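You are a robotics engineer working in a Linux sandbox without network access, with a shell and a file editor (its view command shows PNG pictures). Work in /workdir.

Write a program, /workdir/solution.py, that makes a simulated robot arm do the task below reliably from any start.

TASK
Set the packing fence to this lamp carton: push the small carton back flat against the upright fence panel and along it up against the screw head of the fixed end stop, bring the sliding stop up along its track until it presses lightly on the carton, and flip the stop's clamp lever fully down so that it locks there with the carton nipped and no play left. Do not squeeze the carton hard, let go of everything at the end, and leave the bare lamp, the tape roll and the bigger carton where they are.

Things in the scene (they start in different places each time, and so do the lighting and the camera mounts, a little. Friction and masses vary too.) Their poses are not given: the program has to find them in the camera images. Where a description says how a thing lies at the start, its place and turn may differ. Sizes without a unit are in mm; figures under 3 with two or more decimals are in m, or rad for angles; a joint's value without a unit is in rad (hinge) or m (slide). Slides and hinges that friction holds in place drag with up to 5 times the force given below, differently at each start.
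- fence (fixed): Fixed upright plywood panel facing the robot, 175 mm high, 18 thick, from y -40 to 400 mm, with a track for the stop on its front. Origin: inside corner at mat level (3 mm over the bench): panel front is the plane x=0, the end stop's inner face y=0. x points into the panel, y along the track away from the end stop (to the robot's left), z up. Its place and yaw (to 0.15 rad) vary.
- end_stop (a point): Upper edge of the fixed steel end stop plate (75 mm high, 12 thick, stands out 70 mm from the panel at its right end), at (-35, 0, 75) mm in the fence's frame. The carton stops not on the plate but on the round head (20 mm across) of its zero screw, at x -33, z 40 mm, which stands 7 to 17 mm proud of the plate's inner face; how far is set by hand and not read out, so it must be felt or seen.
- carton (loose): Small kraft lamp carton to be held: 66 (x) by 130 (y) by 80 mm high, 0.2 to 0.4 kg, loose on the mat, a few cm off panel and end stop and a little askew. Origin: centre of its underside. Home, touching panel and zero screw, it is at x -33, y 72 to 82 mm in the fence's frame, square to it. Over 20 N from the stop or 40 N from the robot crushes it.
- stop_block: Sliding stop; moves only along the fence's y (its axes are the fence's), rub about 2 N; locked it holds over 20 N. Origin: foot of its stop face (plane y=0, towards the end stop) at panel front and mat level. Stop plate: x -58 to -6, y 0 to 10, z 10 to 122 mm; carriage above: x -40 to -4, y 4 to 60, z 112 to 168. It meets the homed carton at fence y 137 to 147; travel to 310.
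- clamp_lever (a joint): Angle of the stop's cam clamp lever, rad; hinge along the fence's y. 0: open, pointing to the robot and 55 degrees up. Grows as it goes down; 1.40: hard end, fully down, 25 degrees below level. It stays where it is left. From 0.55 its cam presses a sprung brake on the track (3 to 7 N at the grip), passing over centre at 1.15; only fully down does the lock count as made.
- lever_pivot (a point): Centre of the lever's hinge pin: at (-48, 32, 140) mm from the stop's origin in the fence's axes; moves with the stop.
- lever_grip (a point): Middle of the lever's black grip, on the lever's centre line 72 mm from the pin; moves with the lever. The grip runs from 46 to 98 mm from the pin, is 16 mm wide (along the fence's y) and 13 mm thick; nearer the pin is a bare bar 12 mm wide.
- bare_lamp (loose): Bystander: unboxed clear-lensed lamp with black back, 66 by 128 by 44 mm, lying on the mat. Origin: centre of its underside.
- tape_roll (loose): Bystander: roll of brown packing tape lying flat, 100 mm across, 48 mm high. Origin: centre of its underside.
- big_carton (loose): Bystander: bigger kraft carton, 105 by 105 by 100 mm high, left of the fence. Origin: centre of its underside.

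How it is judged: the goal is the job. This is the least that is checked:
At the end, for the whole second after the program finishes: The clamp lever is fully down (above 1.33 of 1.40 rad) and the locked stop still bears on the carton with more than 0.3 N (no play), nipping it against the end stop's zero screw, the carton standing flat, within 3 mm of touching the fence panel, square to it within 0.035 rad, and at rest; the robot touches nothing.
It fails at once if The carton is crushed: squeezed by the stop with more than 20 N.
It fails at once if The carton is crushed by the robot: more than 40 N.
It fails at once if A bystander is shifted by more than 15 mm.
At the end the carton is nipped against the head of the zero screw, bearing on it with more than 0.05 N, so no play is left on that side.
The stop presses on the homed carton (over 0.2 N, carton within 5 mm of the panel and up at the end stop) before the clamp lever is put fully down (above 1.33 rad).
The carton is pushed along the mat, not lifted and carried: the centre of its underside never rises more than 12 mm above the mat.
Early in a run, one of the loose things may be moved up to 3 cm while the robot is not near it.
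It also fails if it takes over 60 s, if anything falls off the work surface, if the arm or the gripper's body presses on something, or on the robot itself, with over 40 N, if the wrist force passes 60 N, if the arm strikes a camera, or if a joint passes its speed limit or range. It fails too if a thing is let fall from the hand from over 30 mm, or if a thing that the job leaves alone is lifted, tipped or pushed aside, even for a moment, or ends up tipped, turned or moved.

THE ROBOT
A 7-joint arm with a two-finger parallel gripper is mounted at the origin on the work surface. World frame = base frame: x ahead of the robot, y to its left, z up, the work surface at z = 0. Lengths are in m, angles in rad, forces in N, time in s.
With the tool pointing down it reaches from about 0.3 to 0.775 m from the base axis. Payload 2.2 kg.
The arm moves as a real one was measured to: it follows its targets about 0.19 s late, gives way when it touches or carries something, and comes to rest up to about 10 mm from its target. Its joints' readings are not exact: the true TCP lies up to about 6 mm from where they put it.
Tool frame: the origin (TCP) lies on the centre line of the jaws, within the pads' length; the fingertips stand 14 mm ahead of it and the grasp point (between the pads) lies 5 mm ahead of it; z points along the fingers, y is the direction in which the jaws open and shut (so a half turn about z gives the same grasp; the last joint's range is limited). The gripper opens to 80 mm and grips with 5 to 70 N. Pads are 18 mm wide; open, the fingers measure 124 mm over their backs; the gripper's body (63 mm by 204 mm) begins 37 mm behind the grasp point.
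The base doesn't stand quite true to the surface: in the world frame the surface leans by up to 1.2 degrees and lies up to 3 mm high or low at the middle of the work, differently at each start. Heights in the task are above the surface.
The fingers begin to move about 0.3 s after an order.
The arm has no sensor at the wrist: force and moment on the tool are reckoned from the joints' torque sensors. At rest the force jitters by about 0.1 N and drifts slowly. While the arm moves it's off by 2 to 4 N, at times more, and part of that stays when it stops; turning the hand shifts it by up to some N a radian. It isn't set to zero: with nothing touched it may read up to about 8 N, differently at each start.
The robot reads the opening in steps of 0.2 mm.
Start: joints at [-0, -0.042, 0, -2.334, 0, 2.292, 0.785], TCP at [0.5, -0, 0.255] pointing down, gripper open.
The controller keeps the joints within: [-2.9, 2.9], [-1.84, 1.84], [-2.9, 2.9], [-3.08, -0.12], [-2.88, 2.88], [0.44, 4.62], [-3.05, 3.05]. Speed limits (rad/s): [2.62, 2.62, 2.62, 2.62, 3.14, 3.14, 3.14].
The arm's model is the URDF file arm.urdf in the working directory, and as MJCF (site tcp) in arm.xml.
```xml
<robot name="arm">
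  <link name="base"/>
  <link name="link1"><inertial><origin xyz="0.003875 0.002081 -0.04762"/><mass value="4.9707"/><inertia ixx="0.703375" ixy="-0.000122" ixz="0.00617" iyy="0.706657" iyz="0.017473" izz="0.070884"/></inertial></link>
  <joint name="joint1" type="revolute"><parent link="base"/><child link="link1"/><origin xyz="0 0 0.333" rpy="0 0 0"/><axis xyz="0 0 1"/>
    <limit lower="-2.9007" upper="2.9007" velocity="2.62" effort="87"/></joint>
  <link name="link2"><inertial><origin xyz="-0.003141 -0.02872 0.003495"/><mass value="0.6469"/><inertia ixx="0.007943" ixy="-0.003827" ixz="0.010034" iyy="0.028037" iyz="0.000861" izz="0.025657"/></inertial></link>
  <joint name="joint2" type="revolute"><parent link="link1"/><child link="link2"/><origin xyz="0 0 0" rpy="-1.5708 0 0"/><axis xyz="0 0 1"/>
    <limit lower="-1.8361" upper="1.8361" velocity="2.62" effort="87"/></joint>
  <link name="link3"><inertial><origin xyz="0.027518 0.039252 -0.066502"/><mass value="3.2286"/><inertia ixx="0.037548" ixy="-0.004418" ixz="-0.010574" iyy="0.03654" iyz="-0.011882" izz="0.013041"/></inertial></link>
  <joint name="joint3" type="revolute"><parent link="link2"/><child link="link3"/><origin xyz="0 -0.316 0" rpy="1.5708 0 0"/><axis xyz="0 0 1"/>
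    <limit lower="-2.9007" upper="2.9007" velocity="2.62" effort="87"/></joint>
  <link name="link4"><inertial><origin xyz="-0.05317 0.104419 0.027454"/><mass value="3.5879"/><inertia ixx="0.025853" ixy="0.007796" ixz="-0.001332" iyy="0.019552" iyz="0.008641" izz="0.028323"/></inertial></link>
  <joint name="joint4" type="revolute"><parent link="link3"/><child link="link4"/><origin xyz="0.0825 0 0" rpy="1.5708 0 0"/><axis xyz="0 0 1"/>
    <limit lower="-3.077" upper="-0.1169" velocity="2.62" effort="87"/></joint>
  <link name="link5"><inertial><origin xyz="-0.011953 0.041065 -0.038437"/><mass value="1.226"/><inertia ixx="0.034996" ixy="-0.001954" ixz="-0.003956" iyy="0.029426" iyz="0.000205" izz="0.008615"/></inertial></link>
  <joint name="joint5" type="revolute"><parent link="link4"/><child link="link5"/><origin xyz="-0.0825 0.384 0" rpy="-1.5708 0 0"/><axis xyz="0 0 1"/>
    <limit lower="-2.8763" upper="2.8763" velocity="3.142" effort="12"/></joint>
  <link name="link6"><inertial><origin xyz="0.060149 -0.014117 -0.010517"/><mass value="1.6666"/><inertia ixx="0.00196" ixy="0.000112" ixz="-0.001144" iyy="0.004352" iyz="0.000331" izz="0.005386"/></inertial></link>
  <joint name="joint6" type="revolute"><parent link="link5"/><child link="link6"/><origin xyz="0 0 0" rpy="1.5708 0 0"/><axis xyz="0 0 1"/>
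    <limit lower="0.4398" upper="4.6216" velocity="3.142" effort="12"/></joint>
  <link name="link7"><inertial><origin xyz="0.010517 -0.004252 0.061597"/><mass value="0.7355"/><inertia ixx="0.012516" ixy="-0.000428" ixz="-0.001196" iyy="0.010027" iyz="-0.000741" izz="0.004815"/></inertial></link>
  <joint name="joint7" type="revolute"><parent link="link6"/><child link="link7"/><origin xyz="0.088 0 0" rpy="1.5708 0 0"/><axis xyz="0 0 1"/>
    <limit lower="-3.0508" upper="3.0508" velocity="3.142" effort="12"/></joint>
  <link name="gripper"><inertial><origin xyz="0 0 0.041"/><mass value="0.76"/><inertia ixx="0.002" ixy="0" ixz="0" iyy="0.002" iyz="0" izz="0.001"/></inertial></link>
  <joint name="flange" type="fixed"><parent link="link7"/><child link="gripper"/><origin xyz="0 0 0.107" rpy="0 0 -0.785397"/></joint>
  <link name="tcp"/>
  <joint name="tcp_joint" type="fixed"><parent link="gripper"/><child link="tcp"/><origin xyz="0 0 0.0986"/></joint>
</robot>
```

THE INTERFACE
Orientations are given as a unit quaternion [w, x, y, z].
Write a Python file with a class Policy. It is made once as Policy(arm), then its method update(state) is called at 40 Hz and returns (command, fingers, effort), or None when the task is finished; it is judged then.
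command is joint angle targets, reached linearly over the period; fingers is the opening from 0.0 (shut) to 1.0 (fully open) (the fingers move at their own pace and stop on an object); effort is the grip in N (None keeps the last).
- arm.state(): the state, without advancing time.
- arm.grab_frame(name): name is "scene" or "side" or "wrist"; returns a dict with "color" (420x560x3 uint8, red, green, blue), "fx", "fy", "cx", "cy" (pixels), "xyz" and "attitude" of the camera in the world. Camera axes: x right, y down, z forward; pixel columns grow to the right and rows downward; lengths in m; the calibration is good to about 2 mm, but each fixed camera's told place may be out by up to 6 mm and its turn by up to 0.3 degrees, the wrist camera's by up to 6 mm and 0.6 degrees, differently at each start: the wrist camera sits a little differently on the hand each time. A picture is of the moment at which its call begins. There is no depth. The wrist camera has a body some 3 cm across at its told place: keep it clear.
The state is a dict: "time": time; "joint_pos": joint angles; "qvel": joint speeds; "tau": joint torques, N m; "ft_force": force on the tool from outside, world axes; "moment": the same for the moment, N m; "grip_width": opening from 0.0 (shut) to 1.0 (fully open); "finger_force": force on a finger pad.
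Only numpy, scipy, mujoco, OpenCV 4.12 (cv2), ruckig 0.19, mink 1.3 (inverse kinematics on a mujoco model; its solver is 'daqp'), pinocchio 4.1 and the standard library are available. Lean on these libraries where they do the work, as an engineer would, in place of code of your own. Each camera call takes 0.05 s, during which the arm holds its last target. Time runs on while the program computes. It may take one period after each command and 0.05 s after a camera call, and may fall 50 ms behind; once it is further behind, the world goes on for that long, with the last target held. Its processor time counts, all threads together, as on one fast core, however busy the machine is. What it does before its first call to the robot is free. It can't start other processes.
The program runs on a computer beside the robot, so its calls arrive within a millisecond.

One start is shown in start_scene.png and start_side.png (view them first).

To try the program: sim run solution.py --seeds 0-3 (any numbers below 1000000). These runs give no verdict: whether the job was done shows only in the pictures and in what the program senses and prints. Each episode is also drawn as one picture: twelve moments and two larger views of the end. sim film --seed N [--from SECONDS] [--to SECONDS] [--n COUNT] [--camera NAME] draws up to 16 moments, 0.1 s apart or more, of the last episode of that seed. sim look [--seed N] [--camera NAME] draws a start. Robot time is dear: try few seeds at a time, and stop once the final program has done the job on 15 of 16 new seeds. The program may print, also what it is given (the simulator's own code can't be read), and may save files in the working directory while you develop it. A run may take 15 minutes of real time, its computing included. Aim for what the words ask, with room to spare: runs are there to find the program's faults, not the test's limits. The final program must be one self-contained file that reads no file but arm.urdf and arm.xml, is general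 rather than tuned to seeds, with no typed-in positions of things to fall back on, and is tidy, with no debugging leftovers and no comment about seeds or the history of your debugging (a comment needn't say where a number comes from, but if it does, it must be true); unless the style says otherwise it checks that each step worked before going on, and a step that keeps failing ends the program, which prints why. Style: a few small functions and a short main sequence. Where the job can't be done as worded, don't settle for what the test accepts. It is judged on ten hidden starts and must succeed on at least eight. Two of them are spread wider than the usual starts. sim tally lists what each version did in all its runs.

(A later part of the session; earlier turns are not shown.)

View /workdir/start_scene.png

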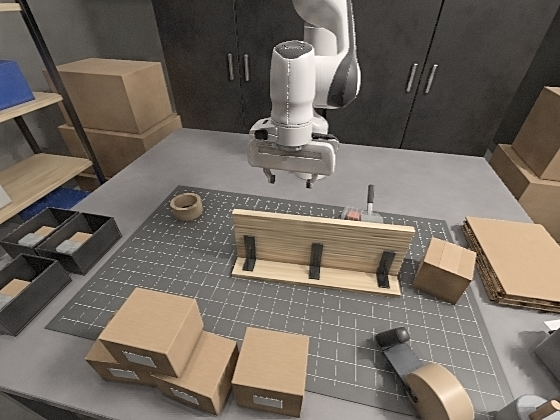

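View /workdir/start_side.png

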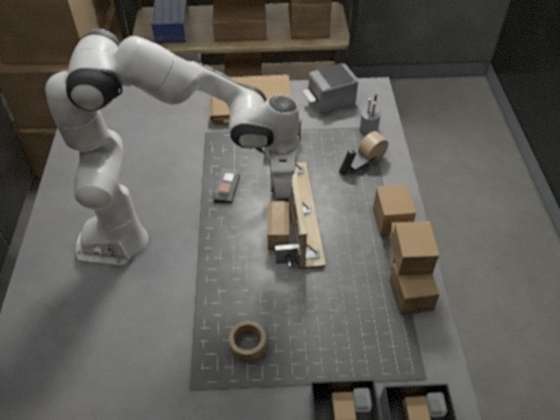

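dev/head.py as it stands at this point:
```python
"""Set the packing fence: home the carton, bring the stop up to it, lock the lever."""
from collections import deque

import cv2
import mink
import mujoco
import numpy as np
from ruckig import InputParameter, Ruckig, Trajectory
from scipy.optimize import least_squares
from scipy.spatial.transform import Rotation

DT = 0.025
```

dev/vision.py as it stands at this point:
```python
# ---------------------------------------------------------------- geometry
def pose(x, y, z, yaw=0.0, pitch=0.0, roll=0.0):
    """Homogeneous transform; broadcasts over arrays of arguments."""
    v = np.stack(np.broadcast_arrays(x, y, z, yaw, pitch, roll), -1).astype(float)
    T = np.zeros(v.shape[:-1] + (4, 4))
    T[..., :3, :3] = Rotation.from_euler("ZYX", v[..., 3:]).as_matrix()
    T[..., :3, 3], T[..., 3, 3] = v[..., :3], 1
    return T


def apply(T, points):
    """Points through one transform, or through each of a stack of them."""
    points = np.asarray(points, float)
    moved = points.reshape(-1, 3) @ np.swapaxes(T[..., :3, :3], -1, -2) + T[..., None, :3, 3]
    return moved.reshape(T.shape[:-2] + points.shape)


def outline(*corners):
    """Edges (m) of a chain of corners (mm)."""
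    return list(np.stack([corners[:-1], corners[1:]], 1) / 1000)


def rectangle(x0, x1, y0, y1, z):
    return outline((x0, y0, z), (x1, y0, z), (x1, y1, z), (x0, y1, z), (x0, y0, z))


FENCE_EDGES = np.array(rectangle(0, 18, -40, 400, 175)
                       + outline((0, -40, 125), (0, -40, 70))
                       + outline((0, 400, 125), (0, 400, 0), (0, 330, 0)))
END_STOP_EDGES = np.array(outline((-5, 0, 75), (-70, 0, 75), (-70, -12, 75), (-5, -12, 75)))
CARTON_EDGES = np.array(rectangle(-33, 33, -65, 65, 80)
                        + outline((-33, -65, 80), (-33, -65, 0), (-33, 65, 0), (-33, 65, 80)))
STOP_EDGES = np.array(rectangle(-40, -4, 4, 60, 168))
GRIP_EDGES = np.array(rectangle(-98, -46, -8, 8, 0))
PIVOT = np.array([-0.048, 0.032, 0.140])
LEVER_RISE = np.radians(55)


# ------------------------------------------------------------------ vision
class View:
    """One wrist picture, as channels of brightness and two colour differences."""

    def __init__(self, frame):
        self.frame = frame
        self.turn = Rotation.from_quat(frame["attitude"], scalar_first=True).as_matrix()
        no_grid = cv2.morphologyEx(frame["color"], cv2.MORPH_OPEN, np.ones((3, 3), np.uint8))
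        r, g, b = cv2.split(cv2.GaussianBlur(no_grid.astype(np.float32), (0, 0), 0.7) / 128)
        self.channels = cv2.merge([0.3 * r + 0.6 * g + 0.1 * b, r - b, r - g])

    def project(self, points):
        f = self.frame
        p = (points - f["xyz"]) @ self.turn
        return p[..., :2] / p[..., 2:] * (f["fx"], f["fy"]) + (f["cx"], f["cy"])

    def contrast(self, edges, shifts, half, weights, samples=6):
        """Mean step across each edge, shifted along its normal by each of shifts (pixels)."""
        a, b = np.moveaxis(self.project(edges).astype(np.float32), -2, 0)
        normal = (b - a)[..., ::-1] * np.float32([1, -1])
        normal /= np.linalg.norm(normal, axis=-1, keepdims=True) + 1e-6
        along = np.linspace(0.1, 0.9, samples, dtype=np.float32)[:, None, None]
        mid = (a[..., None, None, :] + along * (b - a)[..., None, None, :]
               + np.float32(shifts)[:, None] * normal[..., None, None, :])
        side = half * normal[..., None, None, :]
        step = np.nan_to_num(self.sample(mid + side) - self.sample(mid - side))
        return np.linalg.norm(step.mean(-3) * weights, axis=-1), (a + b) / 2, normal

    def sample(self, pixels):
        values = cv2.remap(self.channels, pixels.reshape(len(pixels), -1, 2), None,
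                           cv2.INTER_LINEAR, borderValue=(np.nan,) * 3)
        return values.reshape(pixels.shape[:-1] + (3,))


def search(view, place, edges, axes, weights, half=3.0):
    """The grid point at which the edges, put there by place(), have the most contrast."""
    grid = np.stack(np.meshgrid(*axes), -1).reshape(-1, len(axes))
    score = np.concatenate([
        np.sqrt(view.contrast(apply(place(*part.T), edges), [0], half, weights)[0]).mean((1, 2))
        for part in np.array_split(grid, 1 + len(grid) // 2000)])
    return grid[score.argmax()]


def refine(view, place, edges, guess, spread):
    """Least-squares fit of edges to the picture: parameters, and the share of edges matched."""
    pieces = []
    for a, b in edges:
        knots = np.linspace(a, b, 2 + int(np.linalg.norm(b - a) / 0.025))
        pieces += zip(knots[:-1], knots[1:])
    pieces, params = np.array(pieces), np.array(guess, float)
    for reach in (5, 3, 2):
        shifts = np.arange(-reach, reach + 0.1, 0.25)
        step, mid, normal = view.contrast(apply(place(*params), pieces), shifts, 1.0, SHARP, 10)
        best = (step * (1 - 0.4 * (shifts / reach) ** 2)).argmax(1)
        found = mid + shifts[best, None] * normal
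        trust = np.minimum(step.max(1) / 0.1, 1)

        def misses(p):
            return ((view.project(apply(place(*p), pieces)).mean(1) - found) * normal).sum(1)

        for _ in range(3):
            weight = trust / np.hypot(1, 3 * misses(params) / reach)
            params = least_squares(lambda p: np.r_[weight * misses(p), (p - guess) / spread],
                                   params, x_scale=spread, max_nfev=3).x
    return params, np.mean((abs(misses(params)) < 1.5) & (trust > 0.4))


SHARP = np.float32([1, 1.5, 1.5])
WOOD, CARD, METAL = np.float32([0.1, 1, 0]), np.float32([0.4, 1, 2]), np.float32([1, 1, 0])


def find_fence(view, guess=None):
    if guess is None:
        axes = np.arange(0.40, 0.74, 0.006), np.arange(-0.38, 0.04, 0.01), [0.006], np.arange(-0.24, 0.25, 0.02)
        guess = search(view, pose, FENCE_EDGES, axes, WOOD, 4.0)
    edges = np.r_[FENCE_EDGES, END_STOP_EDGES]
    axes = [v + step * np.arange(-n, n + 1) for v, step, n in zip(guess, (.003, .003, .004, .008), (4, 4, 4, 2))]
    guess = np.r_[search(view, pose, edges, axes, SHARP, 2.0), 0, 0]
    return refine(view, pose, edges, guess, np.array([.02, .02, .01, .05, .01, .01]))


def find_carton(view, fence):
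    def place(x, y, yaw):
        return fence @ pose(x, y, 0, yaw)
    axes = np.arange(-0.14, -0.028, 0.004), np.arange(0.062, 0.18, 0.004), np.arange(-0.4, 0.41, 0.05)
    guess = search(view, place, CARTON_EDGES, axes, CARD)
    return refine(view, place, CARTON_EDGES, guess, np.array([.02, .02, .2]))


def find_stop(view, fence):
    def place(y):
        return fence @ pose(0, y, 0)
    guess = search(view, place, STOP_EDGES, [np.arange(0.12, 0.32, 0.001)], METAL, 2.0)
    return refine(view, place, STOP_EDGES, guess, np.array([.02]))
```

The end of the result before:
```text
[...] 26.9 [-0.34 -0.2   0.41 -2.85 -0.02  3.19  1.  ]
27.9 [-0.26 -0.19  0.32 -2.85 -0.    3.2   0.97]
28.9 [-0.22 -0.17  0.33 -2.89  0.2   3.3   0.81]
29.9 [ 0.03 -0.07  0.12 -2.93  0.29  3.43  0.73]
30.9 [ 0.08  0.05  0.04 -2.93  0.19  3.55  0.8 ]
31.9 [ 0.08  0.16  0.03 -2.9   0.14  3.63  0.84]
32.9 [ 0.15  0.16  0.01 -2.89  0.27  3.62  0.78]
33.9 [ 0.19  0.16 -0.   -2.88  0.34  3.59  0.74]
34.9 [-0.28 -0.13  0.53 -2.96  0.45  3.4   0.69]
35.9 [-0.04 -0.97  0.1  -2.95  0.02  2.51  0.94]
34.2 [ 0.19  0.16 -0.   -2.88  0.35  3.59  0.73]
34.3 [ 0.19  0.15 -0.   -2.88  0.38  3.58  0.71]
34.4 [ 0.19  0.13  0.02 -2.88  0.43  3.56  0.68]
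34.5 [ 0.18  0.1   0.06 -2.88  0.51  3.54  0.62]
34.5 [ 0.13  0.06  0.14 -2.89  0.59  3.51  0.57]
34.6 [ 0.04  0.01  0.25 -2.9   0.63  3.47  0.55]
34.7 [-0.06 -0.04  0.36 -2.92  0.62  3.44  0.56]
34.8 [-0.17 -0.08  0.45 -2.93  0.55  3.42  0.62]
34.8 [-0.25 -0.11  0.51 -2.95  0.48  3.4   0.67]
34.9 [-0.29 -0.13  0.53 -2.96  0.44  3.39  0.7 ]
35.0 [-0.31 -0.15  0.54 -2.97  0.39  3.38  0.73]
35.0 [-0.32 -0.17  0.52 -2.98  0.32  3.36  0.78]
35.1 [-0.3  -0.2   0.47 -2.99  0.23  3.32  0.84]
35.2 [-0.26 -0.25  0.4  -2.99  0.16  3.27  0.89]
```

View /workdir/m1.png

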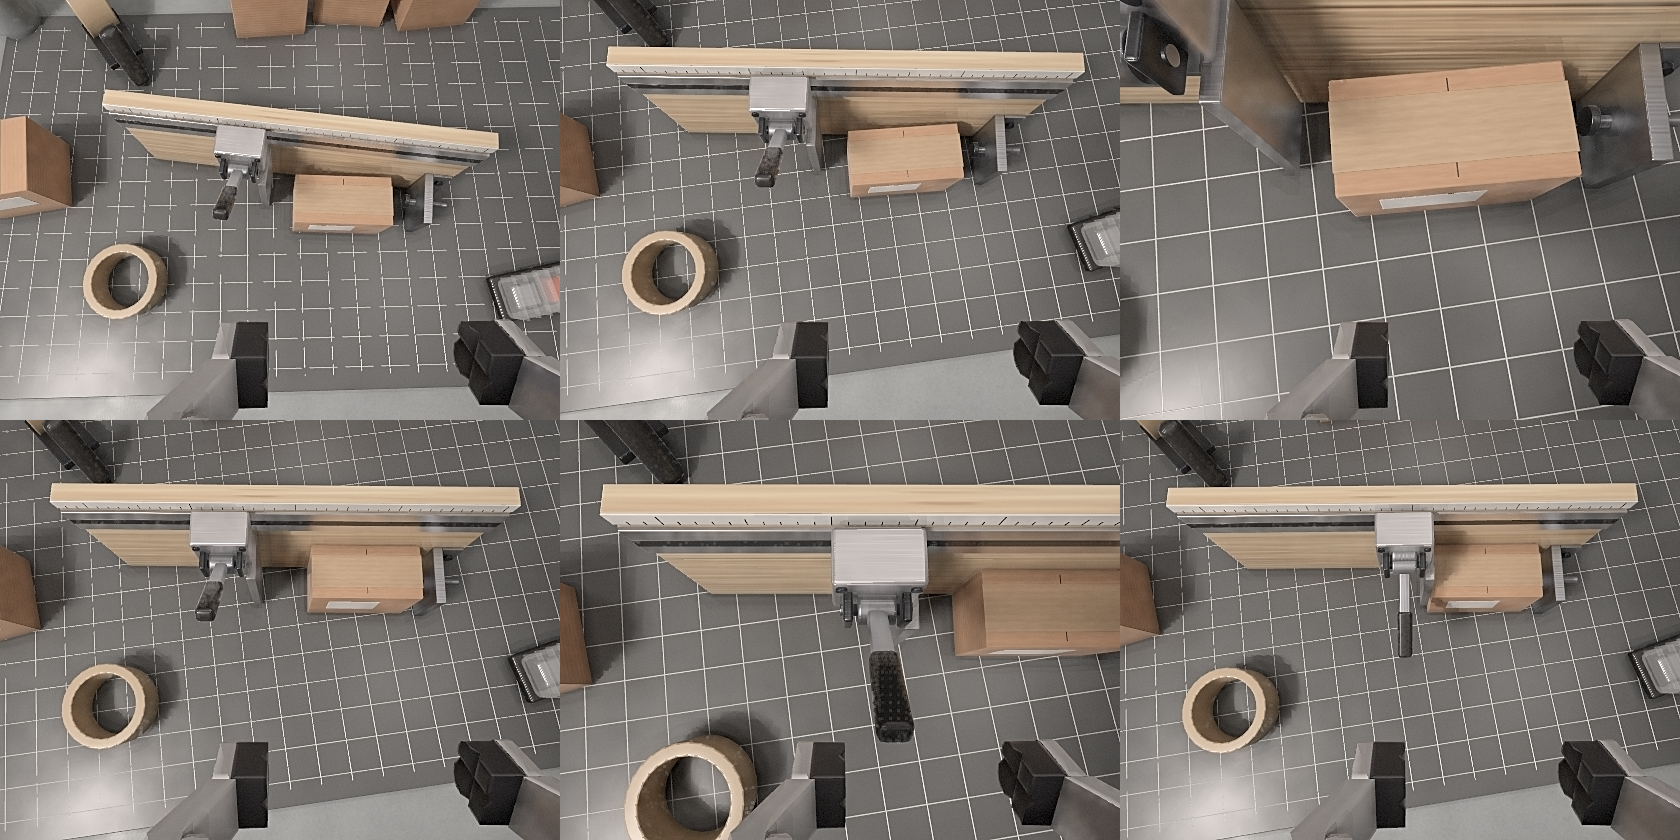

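```bash
cd /workdir; cat > solution.py <<'EOF'
"""Set the packing fence: home the carton, bring the stop up to it, lock the lever.

The fence, carton and stop are found by fitting their known edges to wrist pictures.
Every contact is made under force control. Places are in the fence's frame, in m.
"""
from collections import deque

import cv2
import mink
import mujoco
import numpy as np
from ruckig import InputParameter, Ruckig, Trajectory
from scipy.optimize import least_squares
from scipy.spatial.transform import Rotation

DT = 0.025
PUSH_PITCH = 0.52     # hand leant back so that its body and camera clear the stop and panel
LEVER_PITCH = 0.20
TIP_LEAD = 0.015      # from the TCP to the fingertips' leading edge at PUSH_PITCH
SEAT_FORCE = 15.0     # N, carton against the panel
NIP_FORCE = 8.0       # N, stop against the carton
PIVOT = np.array([-0.048, 0.032, 0.140])
LEVER_RISE = np.radians(55)
GRIP_RADIUS = 0.078


class Failure(Exception):
    """A step did not work."""


def require(condition, why):
    if not condition:
        raise Failure(why)


# ---------------------------------------------------------------- geometry
def pose(x, y, z, yaw=0.0, pitch=0.0, roll=0.0):
    """Homogeneous transform, or a stack of them for arrays of arguments."""
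    v = np.stack(np.broadcast_arrays(x, y, z, yaw, pitch, roll), -1).astype(float)
    T = np.zeros(v.shape[:-1] + (4, 4))
    T[..., :3, :3] = Rotation.from_euler("ZYX", v[..., 3:]).as_matrix()
    T[..., :3, 3], T[..., 3, 3] = v[..., :3], 1
    return T


def apply(T, points):
    """Points through one transform, or through each of a stack of them."""
    points = np.asarray(points, float)
    moved = points.reshape(-1, 3) @ np.swapaxes(T[..., :3, :3], -1, -2) + T[..., None, :3, 3]
    return moved.reshape(T.shape[:-2] + points.shape)


def hand(pitch):
    """Tool attitude: fingers down and pitched towards the panel, jaws along the track."""
    return Rotation.from_euler("y", -pitch).as_matrix() @ np.diag([1.0, -1.0, -1.0])


def grip_place(stop_y, angle):
    """TCP place that holds the lever's grip at a lever angle."""
    arm = GRIP_RADIUS * np.array([-np.cos(LEVER_RISE - angle), 0, np.sin(LEVER_RISE - angle)])
    return PIVOT + (0, stop_y, 0) + arm - 0.005 * hand(LEVER_PITCH)[:, 2]


def lever_angle(place):
    """Lever angle that goes with the TCP's place while it holds the grip."""
    x, _, z = place + 0.005 * hand(LEVER_PITCH)[:, 2] - PIVOT
    return LEVER_RISE - np.arctan2(z, -x)


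def chain(*corners):
    """Edges, in m, that join corners given in mm."""
    return np.stack([corners[:-1], corners[1:]], 1) / 1000


def rectangle(x0, x1, y0, y1, z):
    return chain((x0, y0, z), (x1, y0, z), (x1, y1, z), (x0, y1, z), (x0, y0, z))


PANEL_EDGES = np.r_[rectangle(0, 18, -40, 400, 175), chain((0, -40, 125), (0, -40, 70)),
                    chain((0, 400, 125), (0, 400, 0), (0, 330, 0))]
FENCE_EDGES = np.r_[PANEL_EDGES, chain((-5, 0, 75), (-70, 0, 75), (-70, -12, 75), (-5, -12, 75))]
CARTON_EDGES = np.r_[rectangle(-33, 33, -65, 65, 80),
                     chain((-33, -65, 80), (-33, -65, 0), (-33, 65, 0), (-33, 65, 80))]
CARRIAGE_EDGES = rectangle(-40, -4, 4, 60, 168)

# ------------------------------------------------------------------ vision
# Weights on a View's channels: for any sharp edge, and for the edges of each material.
SHARP, WOOD, KRAFT, METAL = np.float32([[1, 1.5, 1.5], [0.1, 1, 0], [0.4, 1, 2], [1, 1, 0]])


class View:
    """A picture as brightness and two colour differences, with the mat's grid removed."""

    def __init__(self, frame):
        self.frame = frame
        self.turn = Rotation.from_quat(frame["attitude"], scalar_first=True).as_matrix()
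        plain = cv2.morphologyEx(frame["color"], cv2.MORPH_OPEN, np.ones((3, 3), np.uint8))
        r, g, b = cv2.split(cv2.GaussianBlur(plain.astype(np.float32), (0, 0), 0.7) / 128)
        self.channels = cv2.merge([0.3 * r + 0.6 * g + 0.1 * b, r - b, r - g])

    def project(self, points):
        f = self.frame
        p = (points - f["xyz"]) @ self.turn
        return p[..., :2] / p[..., 2:] * (f["fx"], f["fy"]) + (f["cx"], f["cy"])

    def sample(self, pixels):
        values = cv2.remap(self.channels, pixels.reshape(len(pixels), -1, 2), None,
                           cv2.INTER_LINEAR, borderValue=(np.nan,) * 3)
        return values.reshape(pixels.shape[:-1] + (3,))

    def contrast(self, edges, shifts, half, weights, samples):
        """Mean step across each edge at each sideways shift (pixels); its middle; its normal."""
        a, b = np.moveaxis(self.project(edges).astype(np.float32), -2, 0)
        normal = (b - a)[..., ::-1] * np.float32([1, -1])
        normal /= np.linalg.norm(normal, axis=-1, keepdims=True) + 1e-6
        start, span, across = (v[..., None, None, :] for v in (a, b - a, normal))
        along = np.linspace(0.1, 0.9, samples, dtype=np.float32)[:, None, None]
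        line = start + along * span + np.float32(shifts)[:, None] * across
        step = np.nan_to_num(self.sample(line + half * across) - self.sample(line - half * across))
        return np.linalg.norm(step.mean(-3) * weights, axis=-1), (a + b) / 2, normal


def search(view, placing, edges, axes, weights, half):
    """The grid point at which the edges, put there by placing(), show most contrast."""
    grid = np.stack(np.meshgrid(*axes), -1).reshape(-1, len(axes))
    steps = [view.contrast(apply(placing(*part.T), edges), [0], half, weights, 6)[0]
             for part in np.array_split(grid, 1 + len(grid) // 2000)]
    return grid[np.sqrt(np.concatenate(steps)).mean((1, 2)).argmax()]


def refine(view, placing, edges, guess, spread):
    """Robust fit of edges to the picture: the parameters, and the share of the edges seen."""
    knots = [np.linspace(a, b, 2 + int(np.linalg.norm(b - a) / 0.025)) for a, b in edges]
    pieces = np.concatenate([np.stack([k[:-1], k[1:]], 1) for k in knots])
    params = guess

    def misses(p):
        return ((view.project(apply(placing(*p), pieces)).mean(1) - found) * normal).sum(1)

    for reach in (5, 3, 2):
        shifts = np.arange(-reach, reach + 0.1, 0.25)
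        step, middle, normal = view.contrast(apply(placing(*params), pieces), shifts, 1, SHARP, 10)
        found = middle + shifts[(step * (1 - 0.4 * (shifts / reach) ** 2)).argmax(1), None] * normal
        trust = np.minimum(step.max(1) / 0.1, 1)
        for _ in range(3):
            weight = trust / np.hypot(1, 3 * misses(params) / reach)
            params = least_squares(lambda p: np.r_[weight * misses(p), (p - guess) / spread],
                                   params, x_scale=spread, max_nfev=3).x
    return params, np.mean((abs(misses(params)) < 1.5) & (trust > 0.4))


def find_fence(view, near=None):
    """The fence's frame in the world, sought all over the bench or near an earlier find."""
    if near is None:
        axes = (np.arange(0.40, 0.76, 0.006), np.arange(-0.38, 0.04, 0.01), [0.006],
                np.arange(-0.24, 0.25, 0.02))
        guess = search(view, pose, PANEL_EDGES, axes, WOOD, 4)
    else:
        guess = *near[:3, 3], np.arctan2(near[1, 0], near[0, 0])
    axes = [v + step * np.arange(-n, n + 1)
            for v, step, n in zip(guess, (0.003, 0.003, 0.004, 0.008), (4, 4, 4, 2))]
    guess = np.r_[search(view, pose, FENCE_EDGES, axes, SHARP, 2), 0, 0]
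    params, seen = refine(view, pose, FENCE_EDGES, guess, [0.02, 0.02, 0.01, 0.05, 0.01, 0.01])
    require(seen > 0.7, "the fence is not seen clearly")
    return pose(*params)


def find_carton(view, fence):
    """The carton's x, y and yaw."""
    def placing(x, y, yaw):
        return fence @ pose(x, y, 0, yaw)

    axes = np.arange(-0.14, -0.028, 0.004), np.arange(0.05, 0.19, 0.004), np.arange(-0.4, 0.41, 0.05)
    guess = search(view, placing, CARTON_EDGES, axes, KRAFT, 3)
    params, seen = refine(view, placing, CARTON_EDGES, guess, [0.02, 0.02, 0.2])
    require(seen > 0.55, "the carton is not seen clearly")
    return params


def find_stop(view, fence):
    """The y of the sliding stop's face."""
    def placing(y):
        return fence @ pose(0, y, 0)

    guess = search(view, placing, CARRIAGE_EDGES, [np.arange(0.12, 0.32, 0.001)], METAL, 2)
    params, seen = refine(view, placing, CARRIAGE_EDGES, guess, [0.02])
    require(seen > 0.35, "the sliding stop is not seen clearly")
    return params[0]


# ------------------------------------------------------------------- robot
class Robot:
    """Cartesian control in self.frame. Motions are generators of one command per period."""

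    def __init__(self, arm):
        model = mujoco.MjModel.from_xml_path("arm.xml")
        self.arm, self.frame = arm, np.eye(4)
        self.actual, self.ordered = mink.Configuration(model), mink.Configuration(model)
        self.task = mink.FrameTask("tcp", "site", position_cost=1.0, orientation_cost=0.25)
        self.posture = mink.PostureTask(model, [0.001, 0.001, 0.02, 0.001, 0.005, 0.001, 0.001])
        self.limits = [mink.ConfigurationLimit(model, min_distance_from_limits=0.05),
                       mink.VelocityLimit(model, {f"joint{i}": 1.6 for i in range(1, 8)})]
        self.places, self.forces = deque(maxlen=11), deque(maxlen=16)
        self.bias, self.opening = np.zeros(3), 0.05
        self.sense(arm.state())
        self.goal = self.tcp.copy()
        self.ordered.update(self.actual.q)
        self.posture.set_target(self.actual.q)

    def sense(self, state):
        self.width = 0.08 * state["grip_width"]
        self.actual.update(np.array(state["joint_pos"]))
        self.tcp = self.actual.get_transform_frame_to_world("tcp", "site").as_matrix()
        self.places.append(self.tcp[:3, 3])
        self.forces.append(np.array(state["ft_force"]))

    @property
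    def place(self):
        return apply(np.linalg.inv(self.frame), self.tcp[:3, 3])

    @property
    def velocity(self):
        return (self.places[-1] - self.places[0]) @ self.frame[:3, :3] / (10 * DT)

    @property
    def push(self):
        """Smoothed force of the hand on what it touches."""
        return (self.bias - np.mean(list(self.forces)[-6:], 0)) @ self.frame[:3, :3]

    def tare(self):
        self.bias = np.mean(self.forces, 0)

    def step(self, velocity=(0, 0, 0)):
        """Advance the goal by one period and return the command for it."""
        self.goal[:3, 3] += self.frame[:3, :3] @ velocity * DT
        self.task.set_target(mink.SE3.from_matrix(self.goal))
        rate = mink.solve_ik(self.ordered, [self.task, self.posture], DT, "daqp", 1e-3,
                             limits=self.limits)
        self.ordered.integrate_inplace(rate, DT)
        return self.ordered.q, self.opening / 0.08, 28.0

    def wait(self, seconds):
        for _ in range(round(seconds / DT)):
            yield self.step()

    def turn_to(self, pitch, attitude):
        return Rotation.from_matrix(self.frame[:3, :3] @ hand(pitch) @ attitude.T).as_rotvec()

    def move(self, place, pitch, speed=0.3):
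        """Take the goal along a straight line."""
        start = self.goal.copy()
        shift, turn = apply(self.frame, place) - start[:3, 3], self.turn_to(pitch, start[:3, :3])
        length = max(np.linalg.norm(shift), 0.3 * np.linalg.norm(turn), 1e-4)
        plan, path = InputParameter(1), Trajectory(1)
        plan.target_position, plan.max_velocity = [length], [speed]
        plan.max_acceleration, plan.max_jerk = [0.8], [5.0]
        Ruckig(1).calculate(plan, path)
        for t in np.arange(DT, path.duration + DT, DT):
            share = path.at_time(min(t, path.duration))[0][0] / length
            self.goal[:3, 3] = start[:3, 3] + share * shift
            self.goal[:3, :3] = Rotation.from_rotvec(share * turn).as_matrix() @ start[:3, :3]
            yield self.step()

    def reach(self, place, pitch, speed):
        """Move, then trim away the error with which the arm comes to rest."""
        yield from self.move(place, pitch, speed)
        yield from self.wait(0.3)
        for _ in range(30):
            trim = Rotation.from_rotvec(2.5 * DT * self.turn_to(pitch, self.tcp[:3, :3]))
            self.goal[:3, :3] = trim.as_matrix() @ self.goal[:3, :3]
            yield self.step(2.5 * (place - self.place))
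        require(np.linalg.norm(place - self.place) < 0.008, "the hand did not get to its place")

    def look(self, place, pitch):
        yield from self.move(place, pitch)
        yield from self.wait(0.55)
        return View(self.arm.grab_frame("wrist"))


def press(shortfall, gain, limit):
    """Speed of the goal that makes up a shortfall of force."""
    return np.clip(gain * shortfall, -limit, limit)


# ------------------------------------------------------------------- steps
def look_until(robot, place, pitch, read):
    """Read a picture taken from place; if it is unclear, from a little to either side."""
    for aside in (0.0, -0.04, 0.04):
        view = yield from robot.look(np.add(place, (0, aside, abs(aside))), pitch)
        try:
            return read(view)
        except Failure as failure:
            why = failure
    raise why


def inspect(robot):
    """From above the fence, renew its frame; return the carton's pose and the stop's y."""
    def read(view):
        robot.frame = find_fence(view, robot.frame)
        return find_carton(view, robot.frame), find_stop(view, robot.frame)

    return (yield from look_until(robot, (-0.19, 0.157, 0.375), 0.48, read))


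def push_to_panel(robot, carton):
    """Push the carton's front with both fingertips until the panel stops it."""
    x, y, yaw = carton
    line = np.array([x - 0.053 - TIP_LEAD - 0.045 * abs(yaw), y + 0.008, 0.05])
    yield from robot.reach(line, PUSH_PITCH, 0.2)
    robot.tare()
    sidestep = max(0.0, 0.086 + 0.033 * abs(yaw) - y)    # to get past the screw head
    for _ in range(round(6 / DT)):
        gap = -0.066 - TIP_LEAD - robot.place[0]
        touching = robot.place[0] > x - 0.033 - TIP_LEAD
        velocity = 2 * (line + (0, sidestep * touching, 0) - robot.place)
        velocity[0] = press(SEAT_FORCE - robot.push[0], 0.003, 0.03)
        if robot.push[0] > 5:
            velocity[2] = press(-robot.push[2], 0.002, 0.02)
        yield robot.step(velocity)
        if gap < 0.012 and robot.push[0] > SEAT_FORCE - 3 and abs(robot.velocity[0]) < 0.002:
            return y + sidestep
    raise Failure("the carton does not go back to the panel")


def slide_to_screw(robot, carton_y):
    """Keep the carton on the panel and carry it along by the pads' grip until it stops."""
    end = robot.place[1] - (carton_y - 0.072) - 0.008
    for _ in range(round(7 / DT)):
        yield robot.step((press(SEAT_FORCE - robot.push[0], 0.003, 0.02), -0.02,
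                          press(-robot.push[2], 0.002, 0.02)))
        if robot.place[1] < end or -robot.push[1] > SEAT_FORCE + 3:
            return


def home_carton(robot, carton):
    """Push the carton into the corner and back away from it."""
    carton = yield from look_until(robot, (min(carton[0] - 0.08, -0.14), carton[1], 0.17), 0.25,
                                   lambda view: find_carton(view, robot.frame))
    carton_y = yield from push_to_panel(robot, carton)
    yield from slide_to_screw(robot, carton_y)
    yield from robot.move(robot.place + (-0.005, -0.004, 0), PUSH_PITCH)
    yield from robot.move(robot.place + (-0.04, 0, 0.01), PUSH_PITCH)
    yield from robot.move((-0.14, robot.place[1], 0.2), 0.25)


def is_flat(carton):
    return abs(carton[0] + 0.033) < 0.003 and abs(carton[2]) < 0.035


def is_home(carton):
    return is_flat(carton) and carton[1] < 0.085


def grasp_lever(robot, stop_y):
    grip = grip_place(stop_y, 0)
    for _ in range(2):
        robot.opening = 0.05
        yield from robot.move(grip + (-0.01, 0, 0.06), LEVER_PITCH)
        yield from robot.wait(0.2)
        yield from robot.reach(grip, LEVER_PITCH, 0.1)
        robot.tare()
        robot.opening = 0.0
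        yield from robot.wait(0.9)
        if 0.013 < robot.width < 0.019:
            return
    raise Failure("the lever's grip is not between the fingers")


def bring_up_stop(robot, travel):
    """Slide the stop until the carton blocks it; return the push that gives the nip."""
    line = robot.place - (0, travel, 0)
    drag = deque([0.0], maxlen=40)
    for _ in range(round(12 / DT)):
        gap, force = robot.place[1] - line[1], -robot.push[1]
        if robot.velocity[1] < -0.008:
            drag.append(force)
        level = np.median(drag) + NIP_FORCE
        if gap < 0.006 and force > level - 1 and robot.velocity[1] > -0.003:
            return level
        require(force < max(level + 6, 16), "the stop jams short of the carton")
        velocity = 2 * (line - robot.place)
        velocity[1] = -0.035 if gap > 0.025 else -0.012
        yield robot.step(velocity)
    raise Failure("the stop does not meet the carton")


def lock_lever(robot, level):
    """Swing the lever down to its hard end, all the while pressing the stop on the carton."""
    angle = 0.0
    while angle < 2.1:
        turned = lever_angle(robot.place)
        tangent = np.array([np.sin(turned - LEVER_RISE), 0, -np.cos(turned - LEVER_RISE)])
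        if turned > 1.22 and robot.push @ tangent > 16 and robot.velocity @ tangent < 0.002:
            return
        require(robot.push @ tangent < 35, "the lever jams")
        advance = DT * (0.45 if turned < 1.15 else 0.15)
        velocity = (grip_place(0, angle + advance) - grip_place(0, angle)) / DT
        velocity[1] = -press(level + robot.push[1], 0.001, 0.01)
        angle += advance
        yield robot.step(velocity)
    raise Failure("the lever's hard end is not felt")


def let_go(robot):
    yield from robot.move(robot.place, LEVER_PITCH)
    robot.opening = 0.05
    yield from robot.wait(0.8)
    yield from robot.move(robot.place + (-0.01, 0, 0.08), LEVER_PITCH)


def job(robot):
    robot.frame = yield from look_until(robot, (0.35, 0.0, 0.44), 0.6, find_fence)
    carton, stop_y = yield from inspect(robot)
    for _ in range(2):
        yield from home_carton(robot, carton)
        carton, stop_y = yield from inspect(robot)
        if is_home(carton):
            break
    require(is_home(carton), "the carton does not stay in the corner")
    yield from grasp_lever(robot, stop_y)
    level = yield from bring_up_stop(robot, stop_y - carton[1] - 0.065)
    yield from lock_lever(robot, level)
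    yield from let_go(robot)
    carton, stop_y = yield from inspect(robot)
    require(is_home(carton), "the carton has left the corner")
    require(stop_y - carton[1] < 0.068, "the stop has come off the carton")
    print("Done: carton home, stop against it, lever down at its hard end.")


class Policy:
    def __init__(self, arm):
        self.robot = Robot(arm)
        self.steps = job(self.robot)

    def update(self, state):
        self.robot.sense(state)
        try:
            return next(self.steps, None)
        except Failure as why:
            print("Stopped:", why)
            return None
EOF
cat > dev/kin.py <<'EOF'
import sys; sys.path.insert(0,'.')
from solution import *
import itertools
np.set_printoptions(precision=2,suppress=True,linewidth=170)
st=lambda q:dict(joint_pos=q,grip_width=1,ft_force=np.zeros(3))
class A:
    def state(s): return st(np.array([0,-0.042,0,-2.334,0,2.292,0.785]))
for x,y,yaw in itertools.product((.48,.53,.68),(-.28,-.11),(-.15,.15)):
    r=Robot(A()); Q=[]; out=[]
    def go(p,pi,sp=.3,w=.3):
        e=0
        for c in itertools.chain(r.move(p,pi,sp),r.wait(w)):
            r.sense(st(c[0])); Q.append(c[0]); e=max(e,np.linalg.norm(r.tcp[:3,3]-r.goal[:3,3]))
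        out.append(f"{e*1e3:.0f}/{np.linalg.norm(r.turn_to(pi,r.tcp[:3,:3]))*1e3:.0f}")
    go((.35,0,.44),.6); r.frame=pose(x,y,.01,yaw)
    I=(-.19,.157,.375),.48
    go(*I); go((-.145,.11,.17),.25); go((-.135,.12,.05),.52,.2); go((-.08,.12,.05),.52,.05); go((-.08,.07,.05),.52,.05); go((-.14,.07,.2),.25); go(*I)
    go(grip_place(.28,0)+(-.01,0,.06),.2); go(grip_place(.28,0),.2,.1); go(grip_place(.14,0),.2,.04)
    for a in(.7,1.4): go(grip_place(.14,a),.2,.04)
    Q=np.array(Q); print(x,y,yaw,*out,'\n   ',Q.min(0),Q.max(0),abs(np.diff(Q,axis=0)).max(0)/DT)
EOF
python3 dev/kin.py
```

```text
0.48 -0.28 -0.15 0/0 0/0 0/0 31/170 21/5 0/4 30/1 0/0 0/0 0/0 0/0 0/0 0/0 
    [-1.08 -1.07 -0.41 -2.98 -0.11  2.29 -1.92] [ 0.15  0.36  0.67 -2.33  2.61  3.22  1.13] [1.6  1.29 1.6  0.84 1.6  1.33 1.6 ]
0.48 -0.28 0.15 0/0 0/0 0/1 25/3 0/3 0/2 17/0 0/0 0/0 0/0 0/0 0/0 0/1 
    [-1.03 -1.14 -0.44 -3.   -0.    2.13 -1.86] [ 0.04  0.32  0.43 -2.33  2.08  2.99  0.79] [1.6  1.29 1.6  0.77 1.6  1.24 1.6 ]
0.48 -0.11 -0.15 0/0 0/0 1/0 26/0 0/0 0/0 7/0 0/0 0/0 0/0 0/0 0/0 0/1 
    [-0.54 -1.08 -0.04 -3.03 -0.5   2.28  0.6 ] [ 0.49  0.43  0.49 -2.33  0.37  3.92  1.59] [1.6  1.6  1.6  0.77 1.6  1.6  1.6 ]
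0.48 -0.11 0.15 0/0 0/0 17/19 32/36 3/4 0/4 35/40 4/3 6/37 10/70 12/37 13/57 13/21 
    [-1.1  -1.37 -1.17 -3.03  0.    2.13 -2.14] [ 1.47  0.25  1.34 -2.29  2.83  4.03  0.79] [1.6  1.29 1.6  0.93 1.6  1.6  1.6 ]
0.53 -0.28 -0.15 0/0 0/0 0/0 12/1 0/0 0/1 28/0 0/0 0/0 0/0 0/0 0/0 0/0 
    [-1.12 -1.04 -0.05 -2.85 -0.75  2.29 -0.02] [ 0.1   0.52  0.63 -2.33  0.78  3.73  1.11] [1.6  1.29 1.6  0.77 1.6  1.6  1.6 ]
0.53 -0.28 0.15 0/0 0/0 0/1 16/3 0/3 0/2 17/0 0/0 0/0 0/0 0/0 0/0 0/1 
    [-0.78 -1.05 -0.25 -2.86 -0.    2.27 -1.76] [ 0.04  0.39  0.42 -2.33  2.05  2.99  0.79] [1.6  1.29 1.6  0.77 1.6  0.89 1.6 ]
0.53 -0.11 -0.15 0/0 0/0 0/0 24/8 1/0 0/0 5/0 0/0 0/0 0/0 0/0 0/0 0/1 
    [-0.21 -1.04 -0.96 -2.89 -1.17  2.29  0.6 ] [ 1.02  0.68  0.14 -2.33  0.35  3.82  2.01] [1.6  1.41 1.6  0.77 1.6  1.6  1.6 ]
0.53 -0.11 0.15 0/0 0/0 0/0 26/0 0/0 0/0 28/2 0/0 0/0 0/0 0/0 0/0 0/0 
    [-0.59 -1.11 -0.51 -3.02 -0.98  2.29  0.15] [ 0.48  0.45  0.23 -2.33  0.6   3.87  1.27] [1.6  1.47 1.6  0.77 1.6  1.6  1.6 ]
0.68 -0.28 -0.15 0/0 0/0 0/0 0/1 0/1 0/2 1/0 0/0 0/0 0/0 0/0 0/0 0/0 
    [-0.62 -1.04 -0.03 -2.83 -0.32  2.29  0.48] [ 0.08  0.68  0.27 -2.02  0.2   3.44  1.06] [0.91 1.29 0.88 0.77 1.38 1.16 1.01]
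0.68 -0.28 0.15 0/0 0/0 0/0 3/3 0/3 0/2 1/0 0/0 0/0 0/0 0/0 0/0 0/0 
    [-0.87 -1.04 -0.28 -2.83 -0.    2.29 -1.32] [ 0.02  0.63  0.65 -2.    1.71  3.25  0.79] [1.52 1.29 1.6  0.77 1.6  0.84 1.6 ]
0.68 -0.11 -0.15 0/0 0/0 0/0 1/2 0/2 0/1 1/0 0/0 0/0 0/0 0/0 0/0 0/0 
    [-0.03 -1.04 -0.37 -2.83 -0.42  2.29  0.64] [ 0.39  0.64  0.09 -1.86  0.43  3.46  1.4 ] [1.23 1.29 1.23 0.88 1.47 1.22 1.12]
0.68 -0.11 0.15 0/0 0/0 0/0 2/1 0/1 0/2 3/0 0/0 0/0 0/0 0/0 0/0 0/0 
    [-0.77 -1.04 -0.03 -2.83 -0.58  2.29  0.13] [ 0.34  0.61  0.62 -2.25  0.51  3.54  1.02] [1.6  1.29 1.6  0.77 1.6  1.37 1.41]
```

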